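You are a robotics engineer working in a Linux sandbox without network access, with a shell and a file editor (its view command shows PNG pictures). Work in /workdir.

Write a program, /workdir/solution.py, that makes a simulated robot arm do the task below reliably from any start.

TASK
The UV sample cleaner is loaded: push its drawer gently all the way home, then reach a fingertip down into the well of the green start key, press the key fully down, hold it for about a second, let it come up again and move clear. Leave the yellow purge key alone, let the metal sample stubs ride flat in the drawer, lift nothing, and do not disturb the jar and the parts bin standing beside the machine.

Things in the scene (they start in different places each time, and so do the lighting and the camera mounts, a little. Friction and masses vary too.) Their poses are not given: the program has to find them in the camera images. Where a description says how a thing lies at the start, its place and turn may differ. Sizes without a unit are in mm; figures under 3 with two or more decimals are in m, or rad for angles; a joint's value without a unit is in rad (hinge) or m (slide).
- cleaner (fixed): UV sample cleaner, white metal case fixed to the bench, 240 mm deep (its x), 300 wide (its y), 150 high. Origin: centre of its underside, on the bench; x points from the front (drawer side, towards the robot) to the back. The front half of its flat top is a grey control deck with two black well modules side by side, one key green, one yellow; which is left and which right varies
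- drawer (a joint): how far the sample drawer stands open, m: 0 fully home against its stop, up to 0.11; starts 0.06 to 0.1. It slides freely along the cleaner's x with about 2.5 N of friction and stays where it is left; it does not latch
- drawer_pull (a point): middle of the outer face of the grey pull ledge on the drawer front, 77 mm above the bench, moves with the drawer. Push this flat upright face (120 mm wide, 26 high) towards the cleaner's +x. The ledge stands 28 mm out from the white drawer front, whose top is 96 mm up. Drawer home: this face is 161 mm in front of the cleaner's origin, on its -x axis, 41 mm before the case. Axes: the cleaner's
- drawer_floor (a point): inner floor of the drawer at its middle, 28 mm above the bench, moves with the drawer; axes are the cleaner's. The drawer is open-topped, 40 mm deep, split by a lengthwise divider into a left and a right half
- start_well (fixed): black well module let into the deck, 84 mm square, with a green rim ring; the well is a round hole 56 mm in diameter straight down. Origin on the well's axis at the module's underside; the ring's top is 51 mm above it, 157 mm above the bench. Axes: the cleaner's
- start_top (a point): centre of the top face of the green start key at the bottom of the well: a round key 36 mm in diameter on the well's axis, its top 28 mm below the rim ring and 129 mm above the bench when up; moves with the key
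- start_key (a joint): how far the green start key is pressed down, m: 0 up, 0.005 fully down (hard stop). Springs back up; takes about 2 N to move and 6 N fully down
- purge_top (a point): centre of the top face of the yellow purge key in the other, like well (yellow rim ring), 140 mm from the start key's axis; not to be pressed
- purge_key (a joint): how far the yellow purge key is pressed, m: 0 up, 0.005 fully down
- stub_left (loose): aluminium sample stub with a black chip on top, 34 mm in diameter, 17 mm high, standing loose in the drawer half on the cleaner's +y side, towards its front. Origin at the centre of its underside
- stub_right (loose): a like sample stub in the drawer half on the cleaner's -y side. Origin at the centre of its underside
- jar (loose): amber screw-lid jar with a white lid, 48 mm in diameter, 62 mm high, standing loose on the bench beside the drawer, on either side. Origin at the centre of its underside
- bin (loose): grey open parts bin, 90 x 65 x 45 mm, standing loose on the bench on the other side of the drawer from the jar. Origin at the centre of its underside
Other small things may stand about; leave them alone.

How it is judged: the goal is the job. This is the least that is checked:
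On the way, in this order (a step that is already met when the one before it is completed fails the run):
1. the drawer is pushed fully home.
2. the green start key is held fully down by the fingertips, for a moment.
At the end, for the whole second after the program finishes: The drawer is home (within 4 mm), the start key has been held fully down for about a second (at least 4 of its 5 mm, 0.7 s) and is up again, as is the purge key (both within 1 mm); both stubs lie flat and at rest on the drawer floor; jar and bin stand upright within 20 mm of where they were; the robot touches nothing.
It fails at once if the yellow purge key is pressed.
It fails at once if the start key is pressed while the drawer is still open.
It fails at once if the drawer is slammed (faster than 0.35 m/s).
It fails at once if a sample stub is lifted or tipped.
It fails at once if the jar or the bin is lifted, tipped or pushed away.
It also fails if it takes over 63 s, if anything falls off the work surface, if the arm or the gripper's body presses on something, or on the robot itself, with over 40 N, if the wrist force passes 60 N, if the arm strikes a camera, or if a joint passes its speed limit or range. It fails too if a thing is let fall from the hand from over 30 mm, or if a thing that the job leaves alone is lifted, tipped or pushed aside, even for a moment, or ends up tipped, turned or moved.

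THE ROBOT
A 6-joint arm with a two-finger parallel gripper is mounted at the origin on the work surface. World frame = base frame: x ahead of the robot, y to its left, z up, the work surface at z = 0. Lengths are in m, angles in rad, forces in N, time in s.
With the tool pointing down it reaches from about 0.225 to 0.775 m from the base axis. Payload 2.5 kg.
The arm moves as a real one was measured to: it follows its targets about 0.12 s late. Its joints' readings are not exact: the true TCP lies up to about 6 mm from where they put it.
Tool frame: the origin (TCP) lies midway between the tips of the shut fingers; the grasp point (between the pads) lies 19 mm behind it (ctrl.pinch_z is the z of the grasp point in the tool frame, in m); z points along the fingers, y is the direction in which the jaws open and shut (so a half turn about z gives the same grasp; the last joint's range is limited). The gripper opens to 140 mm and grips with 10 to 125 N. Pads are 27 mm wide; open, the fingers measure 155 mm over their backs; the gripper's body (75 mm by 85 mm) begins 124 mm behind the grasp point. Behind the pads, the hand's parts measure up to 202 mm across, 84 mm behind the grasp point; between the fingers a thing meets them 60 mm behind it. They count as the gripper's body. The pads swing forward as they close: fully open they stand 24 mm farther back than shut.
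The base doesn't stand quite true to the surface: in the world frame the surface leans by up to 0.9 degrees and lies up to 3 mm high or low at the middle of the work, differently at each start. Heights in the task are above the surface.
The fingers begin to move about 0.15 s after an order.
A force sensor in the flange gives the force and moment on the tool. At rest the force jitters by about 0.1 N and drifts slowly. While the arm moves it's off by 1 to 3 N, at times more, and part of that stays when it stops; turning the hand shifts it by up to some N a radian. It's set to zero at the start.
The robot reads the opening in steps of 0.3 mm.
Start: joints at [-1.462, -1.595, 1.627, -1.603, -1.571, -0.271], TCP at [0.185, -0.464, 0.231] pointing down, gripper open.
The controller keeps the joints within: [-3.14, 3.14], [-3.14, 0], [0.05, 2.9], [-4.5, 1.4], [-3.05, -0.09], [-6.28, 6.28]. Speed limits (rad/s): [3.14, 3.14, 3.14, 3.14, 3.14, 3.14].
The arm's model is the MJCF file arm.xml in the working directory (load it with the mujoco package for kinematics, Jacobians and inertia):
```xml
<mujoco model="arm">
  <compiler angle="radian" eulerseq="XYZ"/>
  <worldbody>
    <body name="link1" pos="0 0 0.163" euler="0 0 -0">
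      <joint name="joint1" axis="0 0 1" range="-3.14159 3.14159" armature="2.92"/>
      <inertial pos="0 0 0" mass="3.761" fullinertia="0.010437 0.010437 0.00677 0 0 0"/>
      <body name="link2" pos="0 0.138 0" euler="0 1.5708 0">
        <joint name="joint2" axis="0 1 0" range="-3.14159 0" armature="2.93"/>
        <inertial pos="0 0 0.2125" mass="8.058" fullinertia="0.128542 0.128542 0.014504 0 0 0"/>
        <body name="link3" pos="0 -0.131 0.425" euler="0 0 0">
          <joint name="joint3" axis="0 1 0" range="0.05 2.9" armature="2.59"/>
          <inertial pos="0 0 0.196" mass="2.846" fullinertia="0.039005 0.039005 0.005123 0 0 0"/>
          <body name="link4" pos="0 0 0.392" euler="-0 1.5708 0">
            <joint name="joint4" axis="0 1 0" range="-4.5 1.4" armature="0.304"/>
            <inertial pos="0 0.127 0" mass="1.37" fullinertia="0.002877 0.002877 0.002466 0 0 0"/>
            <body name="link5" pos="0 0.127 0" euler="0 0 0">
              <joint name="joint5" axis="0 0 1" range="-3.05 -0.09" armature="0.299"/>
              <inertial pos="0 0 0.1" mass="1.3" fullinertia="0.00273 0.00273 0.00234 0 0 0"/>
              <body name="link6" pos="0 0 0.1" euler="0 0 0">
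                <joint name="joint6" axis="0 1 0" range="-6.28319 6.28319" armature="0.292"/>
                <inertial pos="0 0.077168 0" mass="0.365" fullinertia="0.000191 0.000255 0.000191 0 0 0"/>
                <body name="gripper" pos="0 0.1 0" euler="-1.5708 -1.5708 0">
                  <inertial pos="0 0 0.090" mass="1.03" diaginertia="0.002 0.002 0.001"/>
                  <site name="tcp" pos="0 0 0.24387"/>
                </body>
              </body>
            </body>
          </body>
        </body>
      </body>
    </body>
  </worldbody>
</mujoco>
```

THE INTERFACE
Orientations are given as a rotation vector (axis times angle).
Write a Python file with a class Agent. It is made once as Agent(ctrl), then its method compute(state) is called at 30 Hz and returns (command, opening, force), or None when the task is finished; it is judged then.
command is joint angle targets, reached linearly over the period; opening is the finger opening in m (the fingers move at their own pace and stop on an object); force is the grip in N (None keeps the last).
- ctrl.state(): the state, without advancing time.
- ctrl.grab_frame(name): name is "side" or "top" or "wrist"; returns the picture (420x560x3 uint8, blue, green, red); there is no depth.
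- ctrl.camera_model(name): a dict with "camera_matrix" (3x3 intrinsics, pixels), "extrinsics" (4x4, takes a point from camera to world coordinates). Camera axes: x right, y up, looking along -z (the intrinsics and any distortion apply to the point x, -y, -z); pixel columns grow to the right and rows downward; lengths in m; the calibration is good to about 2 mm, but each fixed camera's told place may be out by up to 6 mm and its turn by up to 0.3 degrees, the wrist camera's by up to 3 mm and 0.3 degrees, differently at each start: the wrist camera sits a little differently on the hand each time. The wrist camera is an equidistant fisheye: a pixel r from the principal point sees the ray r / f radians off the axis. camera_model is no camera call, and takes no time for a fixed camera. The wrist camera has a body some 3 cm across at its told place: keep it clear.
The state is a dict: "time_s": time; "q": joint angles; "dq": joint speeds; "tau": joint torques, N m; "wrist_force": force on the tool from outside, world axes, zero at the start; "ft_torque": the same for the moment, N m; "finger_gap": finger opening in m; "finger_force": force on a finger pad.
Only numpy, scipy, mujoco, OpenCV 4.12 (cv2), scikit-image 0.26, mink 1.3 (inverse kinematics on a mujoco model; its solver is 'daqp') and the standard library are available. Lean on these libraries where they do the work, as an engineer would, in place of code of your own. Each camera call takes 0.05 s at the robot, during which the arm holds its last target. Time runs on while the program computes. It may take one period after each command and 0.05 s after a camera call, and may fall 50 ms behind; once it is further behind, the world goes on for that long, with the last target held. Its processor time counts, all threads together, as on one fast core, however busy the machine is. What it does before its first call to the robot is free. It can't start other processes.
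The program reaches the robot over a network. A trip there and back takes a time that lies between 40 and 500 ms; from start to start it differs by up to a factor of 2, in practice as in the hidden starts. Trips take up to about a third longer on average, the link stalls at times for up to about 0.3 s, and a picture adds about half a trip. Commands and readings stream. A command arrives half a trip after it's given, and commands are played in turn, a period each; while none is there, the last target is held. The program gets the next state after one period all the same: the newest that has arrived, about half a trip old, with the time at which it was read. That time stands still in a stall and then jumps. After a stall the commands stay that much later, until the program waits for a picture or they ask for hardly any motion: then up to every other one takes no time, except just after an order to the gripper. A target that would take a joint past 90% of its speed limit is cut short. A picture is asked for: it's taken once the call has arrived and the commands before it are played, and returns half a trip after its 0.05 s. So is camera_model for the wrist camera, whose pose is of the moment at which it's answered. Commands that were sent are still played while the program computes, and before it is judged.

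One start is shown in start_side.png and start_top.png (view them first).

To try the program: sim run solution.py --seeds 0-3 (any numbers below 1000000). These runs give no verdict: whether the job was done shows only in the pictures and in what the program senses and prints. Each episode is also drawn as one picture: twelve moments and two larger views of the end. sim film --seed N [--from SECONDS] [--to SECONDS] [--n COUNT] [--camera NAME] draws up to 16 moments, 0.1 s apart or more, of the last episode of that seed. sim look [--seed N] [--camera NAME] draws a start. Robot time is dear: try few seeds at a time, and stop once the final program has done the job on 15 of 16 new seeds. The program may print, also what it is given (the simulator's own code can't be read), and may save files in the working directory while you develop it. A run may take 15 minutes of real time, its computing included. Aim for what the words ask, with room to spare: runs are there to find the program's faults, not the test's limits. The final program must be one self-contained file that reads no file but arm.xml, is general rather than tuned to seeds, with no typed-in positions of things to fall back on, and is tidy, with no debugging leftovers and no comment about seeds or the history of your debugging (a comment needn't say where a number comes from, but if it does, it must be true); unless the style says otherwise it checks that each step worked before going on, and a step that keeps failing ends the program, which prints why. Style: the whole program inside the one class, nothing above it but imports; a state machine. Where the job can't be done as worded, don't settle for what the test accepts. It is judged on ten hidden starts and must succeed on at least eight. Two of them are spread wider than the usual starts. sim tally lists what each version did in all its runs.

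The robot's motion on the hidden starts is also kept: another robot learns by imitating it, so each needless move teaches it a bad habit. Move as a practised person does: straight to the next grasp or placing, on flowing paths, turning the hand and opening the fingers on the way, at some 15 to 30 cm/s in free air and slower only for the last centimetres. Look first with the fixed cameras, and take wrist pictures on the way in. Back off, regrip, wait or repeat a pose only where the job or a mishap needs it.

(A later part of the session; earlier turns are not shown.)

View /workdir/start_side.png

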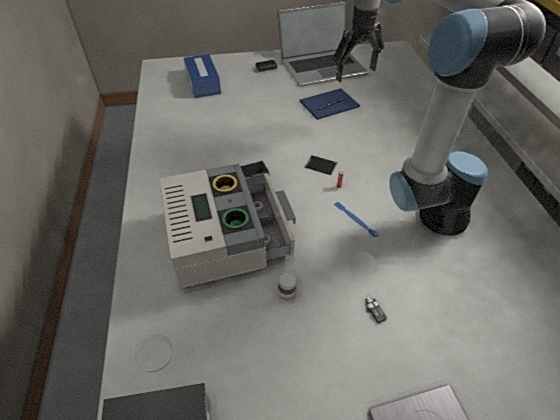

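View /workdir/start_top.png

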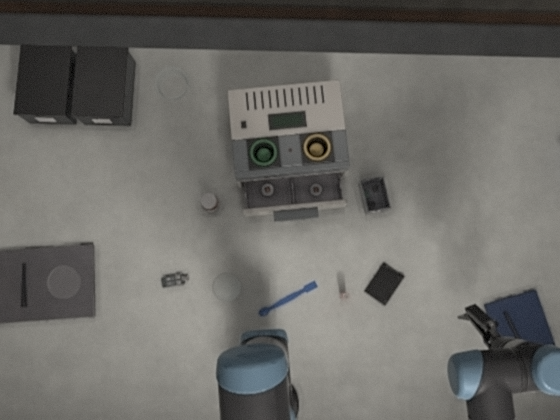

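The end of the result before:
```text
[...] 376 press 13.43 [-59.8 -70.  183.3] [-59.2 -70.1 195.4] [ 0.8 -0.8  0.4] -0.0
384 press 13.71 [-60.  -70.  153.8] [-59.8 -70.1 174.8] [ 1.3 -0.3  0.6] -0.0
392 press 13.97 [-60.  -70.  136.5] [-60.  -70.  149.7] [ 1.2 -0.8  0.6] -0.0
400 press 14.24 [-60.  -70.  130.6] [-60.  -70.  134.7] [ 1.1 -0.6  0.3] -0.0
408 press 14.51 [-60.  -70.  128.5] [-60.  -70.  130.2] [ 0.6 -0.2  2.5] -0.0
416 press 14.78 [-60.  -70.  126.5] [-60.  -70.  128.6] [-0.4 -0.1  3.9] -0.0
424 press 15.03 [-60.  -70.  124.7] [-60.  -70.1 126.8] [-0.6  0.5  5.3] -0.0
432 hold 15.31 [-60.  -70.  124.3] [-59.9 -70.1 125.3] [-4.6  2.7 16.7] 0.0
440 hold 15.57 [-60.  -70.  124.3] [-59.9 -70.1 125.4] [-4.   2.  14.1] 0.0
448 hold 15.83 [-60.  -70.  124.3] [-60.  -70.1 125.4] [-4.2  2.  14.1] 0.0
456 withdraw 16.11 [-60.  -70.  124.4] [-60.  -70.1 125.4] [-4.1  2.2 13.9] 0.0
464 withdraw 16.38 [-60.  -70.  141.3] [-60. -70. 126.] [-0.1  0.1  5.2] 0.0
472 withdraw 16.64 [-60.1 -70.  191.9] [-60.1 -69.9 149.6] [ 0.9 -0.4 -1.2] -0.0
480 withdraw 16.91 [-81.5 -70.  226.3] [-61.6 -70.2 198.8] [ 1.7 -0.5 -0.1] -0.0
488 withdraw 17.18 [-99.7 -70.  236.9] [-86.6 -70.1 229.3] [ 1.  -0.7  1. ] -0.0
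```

```bash
cd /workdir; sim run solution.py --seeds 500-507 | grep -v "printed:"
```

```text
seed 500: ran (13.09 s)
  peaks (forces smoothed over 0.04 s; joint_speed as a share of its limit): {'wrist_N': 24.92, 'joint_speed': 0.26}
    Done: the drawer is home and the start key was pressed and released.
seed 501: ran (14.56 s)
  peaks (forces smoothed over 0.04 s; joint_speed as a share of its limit): {'wrist_N': 25.83, 'joint_speed': 0.24}
    Done: the drawer is home and the start key was pressed and released.
seed 502: ran (13.57 s)
  peaks (forces smoothed over 0.04 s; joint_speed as a share of its limit): {'wrist_N': 25.52, 'joint_speed': 0.26}
    Done: the drawer is home and the start key was pressed and released.
seed 503: ran (14.61 s, 0.05 s of it while the program computed)
  peaks (forces smoothed over 0.04 s; joint_speed as a share of its limit): {'wrist_N': 23.87, 'joint_speed': 0.24}
    Done: the drawer is home and the start key was pressed and released.
seed 504: ran (12.47 s)
  peaks (forces smoothed over 0.04 s; joint_speed as a share of its limit): {'wrist_N': 19.53, 'joint_speed': 0.33}
    Done: the drawer is home and the start key was pressed and released.
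seed 505: ran (13.79 s)
  peaks (forces smoothed over 0.04 s; joint_speed as a share of its limit): {'wrist_N': 22.52, 'joint_speed': 0.27}
    Done: the drawer is home and the start key was pressed and released.
seed 506: ran (14.88 s, 0.05 s of it while the program computed)
  peaks (forces smoothed over 0.04 s; joint_speed as a share of its limit): {'wrist_N': 26.77, 'joint_speed': 0.28}
    Done: the drawer is home and the start key was pressed and released.
seed 507: ran (13.92 s)
  peaks (forces smoothed over 0.04 s; joint_speed as a share of its limit): {'wrist_N': 21.29, 'joint_speed': 0.24}
    Done: the drawer is home and the start key was pressed and released.
seed 500 drawn, picture: /workdir/pics/film_18_500.png
seed 501 drawn, picture: /workdir/pics/film_18_501.png
seed 502 drawn, picture: /workdir/pics/film_18_502.png
seed 503 drawn, picture: /workdir/pics/film_18_503.png
seed 504 drawn, picture: /workdir/pics/film_18_504.png
seed 505 drawn, picture: /workdir/pics/film_18_505.png
seed 506 drawn, picture: /workdir/pics/film_18_506.png
seed 507 drawn, picture: /workdir/pics/film_18_507.png
8 run
```

```bash
cd /workdir; sim run solution.py --seeds 508-515 | grep -v "printed:\|drawn"; python - <<'E'
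import cv2,glob,numpy as np
for k,n in((500,'a'),(508,'b')):
    I=[cv2.imread(glob.glob(f'pics/film_*_{s}.png')[0]) for s in range(k,k+8)]
    T=[np.hstack([np.vstack([i[:225,:300],i[450:675,900:]]),i[675:,:600]]) for i in I]
    cv2.imwrite(f'dev/{n}.png',np.vstack([np.hstack(T[j:j+2]) for j in range(0,8,2)]))
E
sim film --seed 506 --from 3 --to 7.5 --n 12 --camera wrist; sim tally
```

View /workdir/dev/a.png

View /workdir/dev/b.png

```text
seed 508: ran (14.72 s)
  peaks (forces smoothed over 0.04 s; joint_speed as a share of its limit): {'wrist_N': 25.14, 'joint_speed': 0.26}
    Done: the drawer is home and the start key was pressed and released.
seed 509: ran (14.02 s, 0.05 s of it while the program computed)
  peaks (forces smoothed over 0.04 s; joint_speed as a share of its limit): {'wrist_N': 19.61, 'joint_speed': 0.27}
    Done: the drawer is home and the start key was pressed and released.
seed 510: ran (14.54 s, 0.05 s of it while the program computed)
  peaks (forces smoothed over 0.04 s; joint_speed as a share of its limit): {'wrist_N': 22.9, 'joint_speed': 0.24}
    Done: the drawer is home and the start key was pressed and released.
seed 511: ran (13.32 s, 0.05 s of it while the program computed)
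  peaks (forces smoothed over 0.04 s; joint_speed as a share of its limit): {'wrist_N': 17.8, 'joint_speed': 0.33}
    Done: the drawer is home and the start key was pressed and released.
seed 512: ran (14.14 s)
  peaks (forces smoothed over 0.04 s; joint_speed as a share of its limit): {'wrist_N': 22.32, 'joint_speed': 0.25}
    Done: the drawer is home and the start key was pressed and released.
seed 513: ran (13.55 s, 0.05 s of it while the program computed)
  peaks (forces smoothed over 0.04 s; joint_speed as a share of its limit): {'wrist_N': 23.21, 'joint_speed': 0.25}
    Done: the drawer is home and the start key was pressed and released.
seed 514: ran (14.32 s, 0.05 s of it while the program computed)
  peaks (forces smoothed over 0.04 s; joint_speed as a share of its limit): {'wrist_N': 24.52, 'joint_speed': 0.29}
    Done: the drawer is home and the start key was pressed and released.
seed 515: ran (13.4 s, 0.05 s of it while the program computed)
  peaks (forces smoothed over 0.04 s; joint_speed as a share of its limit): {'wrist_N': 22.76, 'joint_speed': 0.36}
    Done: the drawer is home and the start key was pressed and released.
8 run
picture: /workdir/pics/part_0_506.png
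version 1, probe.py: 4 runs, on seeds 0-3; peak wrist force 0 N, highest fall 0 mm, largest shift of a thing to be left alone 0 mm
version 2, logged.py: 1 runs, on seeds 0; peak wrist force 28 N, highest fall 0 mm, largest shift of a thing to be left alone 0 mm
version 3, logged.py: 4 runs, on seeds 13,19,21,28; peak wrist force 19 N, highest fall 0 mm, largest shift of a thing to be left alone 0 mm
version 4, faulty.py: 1 runs, on seeds 22; peak wrist force 22 N, highest fall 0 mm, largest shift of a thing to be left alone 0 mm
version 5, solution.py as it stands: 16 runs, on seeds 500-515; peak wrist force 27 N, highest fall 0 mm, largest shift of a thing to be left alone 0 mm
```

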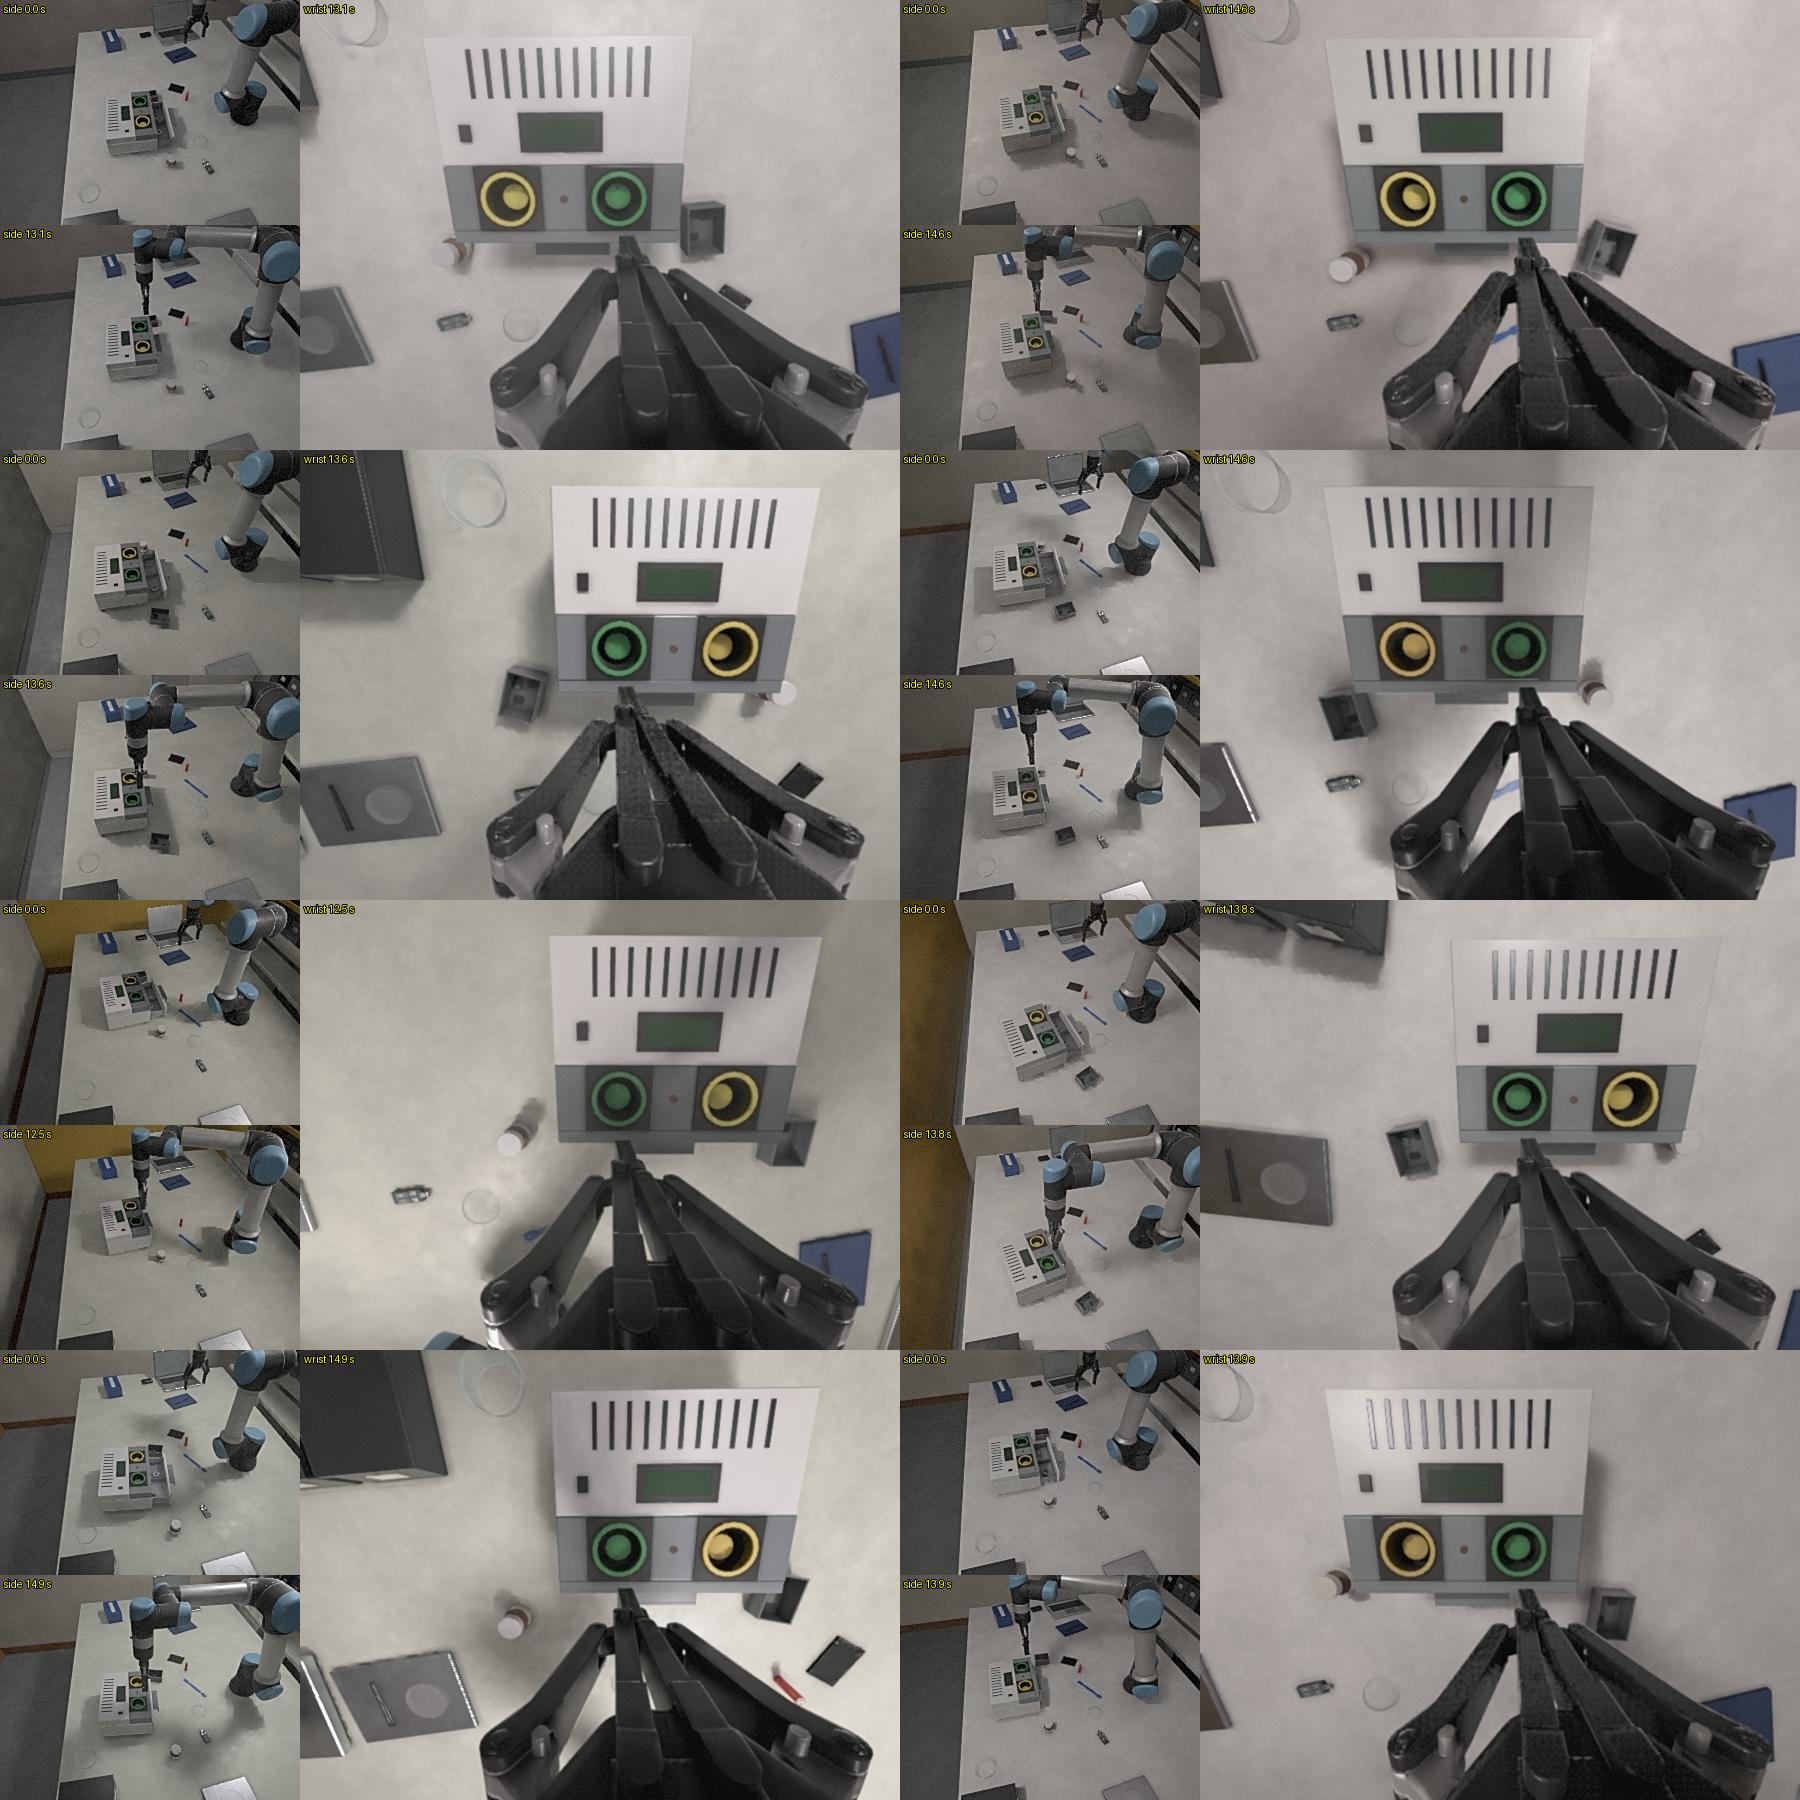

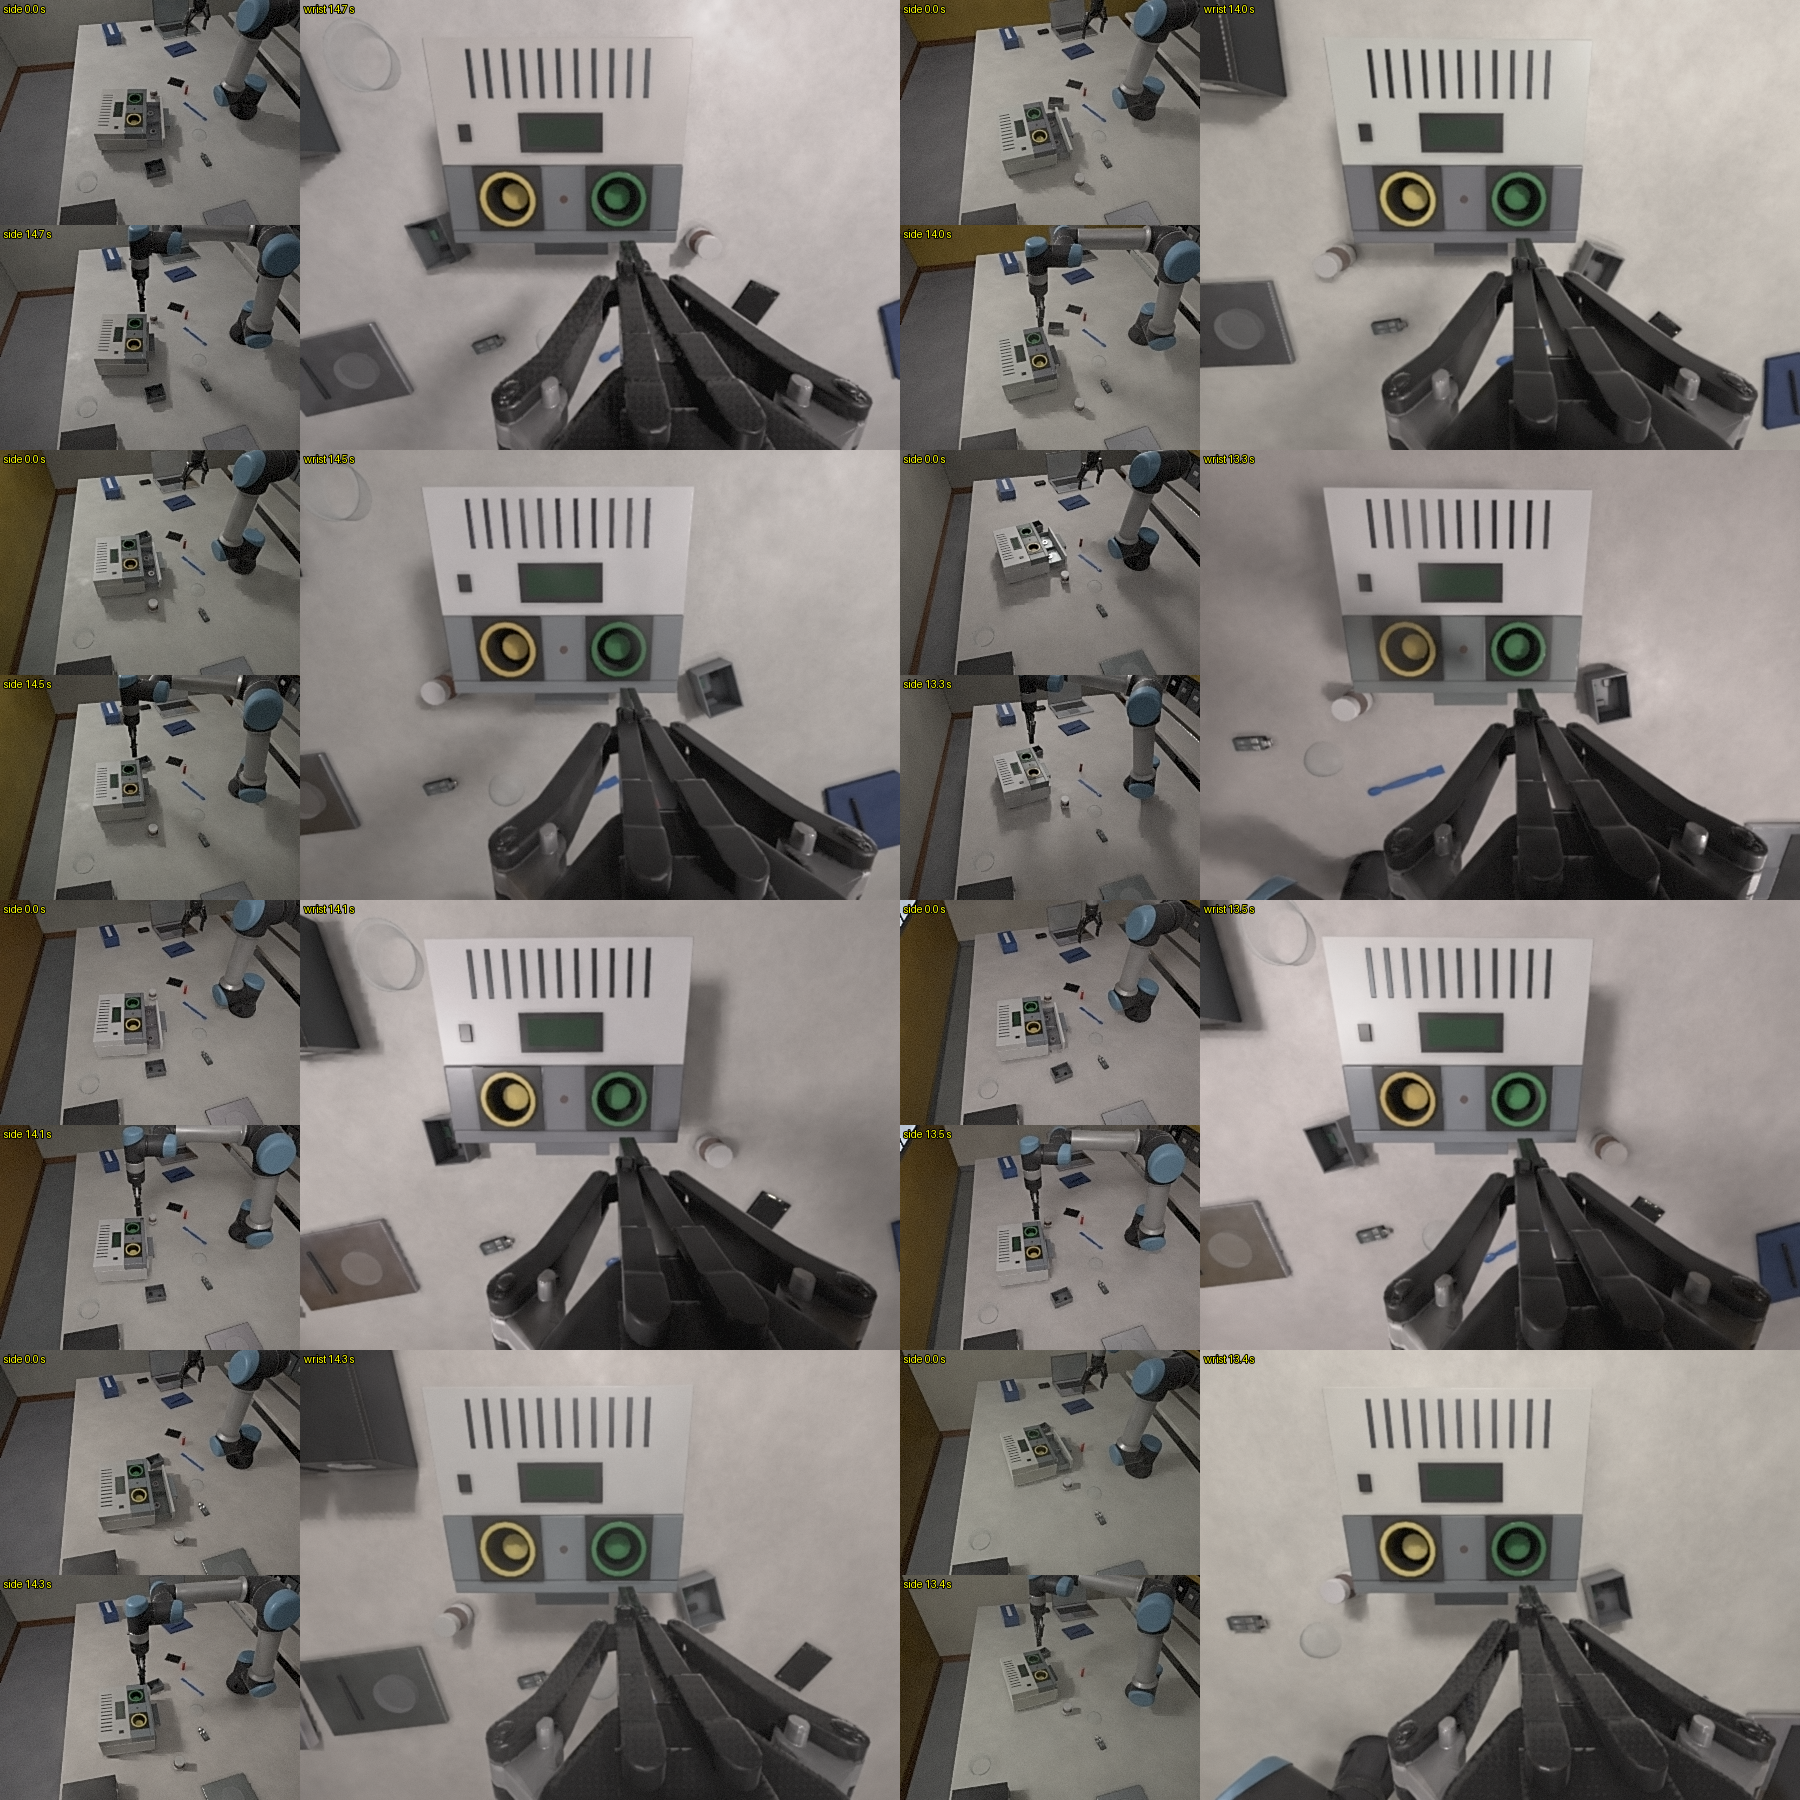

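View /workdir/pics/part_0_506.png

```bash
cd /workdir; mv probe.py logged.py faulty.py dev/; rm -rf __pycache__; ls; sed -n 92,125p solution.py
```

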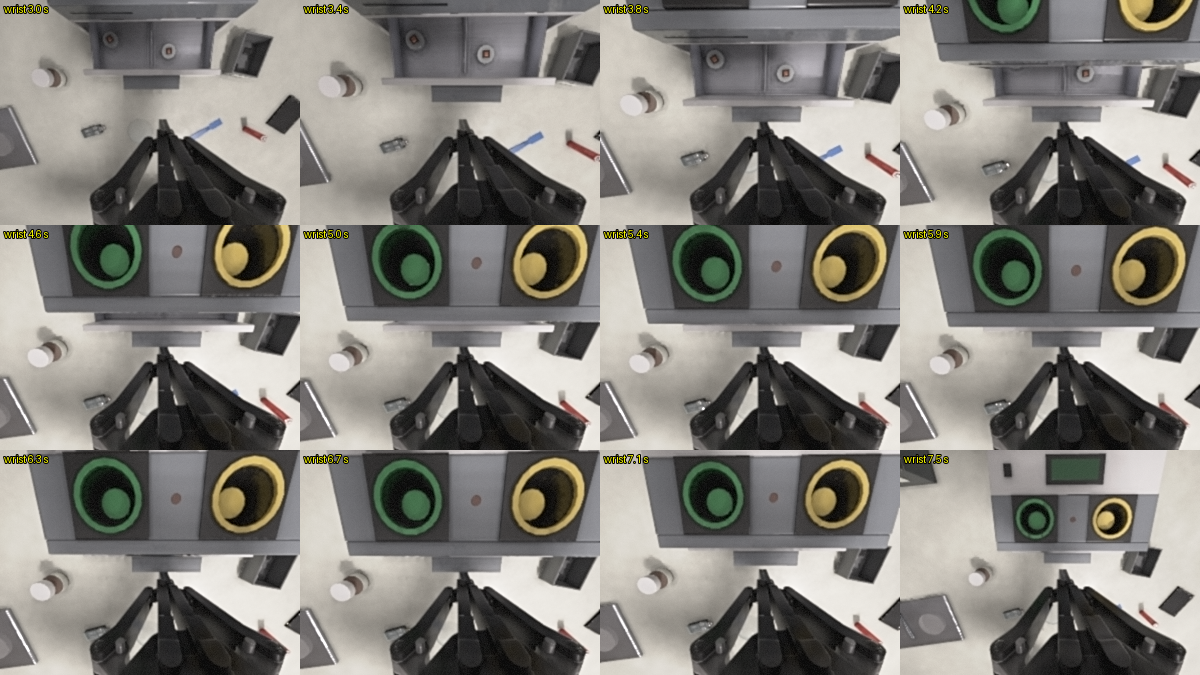

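```text
arm.xml
dev
pics
solution.py
start_side.png
start_top.png
            return None
        self.phase = self.phase()
        if self.phase is None:
            return None
        return self.joint_targets(), 0.0, self.GRIP

    # ------------------------------------------------------------------ states

    def look(self):
        """Find the cleaner and its drawer with the fixed cameras."""
        sightings = []
        for name in ("top", "side"):
            view = self.ctrl.grab_frame(name), self.ctrl.camera_model(name)
            wells = self.find_wells(*view, centre=[0.6, 0.0, self.RING_Z], reach=(0.35, 0.6), cell=0.0025)
            if wells is not None and all(np.abs(wells - other).max() < 0.03 for other, _ in sightings):
                self.place_cleaner(*wells)
                sightings.append((wells, self.drawer_opening(*view)))
        openings = [opening for _, opening in sightings if opening is not None]
        if not openings:
            return self.look if self.may_retry("the fixed cameras do not see the wells and the drawer") else None
        self.place_cleaner(*np.mean([wells for wells, _ in sightings], axis=0))
        self.wrist_camera = self.ctrl.camera_model("wrist")
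        self.wrist_mount = np.linalg.inv(self.hand) @ self.wrist_camera["extrinsics"]
        return self.start_push(openings[0], self.DOUBT_TWO_VIEWS if len(sightings) == 2 else self.DOUBT_ONE_VIEW)

    def push(self):
        """Sweep down to the ledge and push until the drawer meets its stop."""
        outcome = self.feel_ahead(self.HOME_FORCE)
        if outcome == "moving":
            return self.push
        self.drawer_stop = None if outcome == "missed" else self.tip
        self.ease_off()
        here, hover = self.pose[:3], self.over_key(self.HOVER_Z)
        back = here - 0.015 * self.ahead
```

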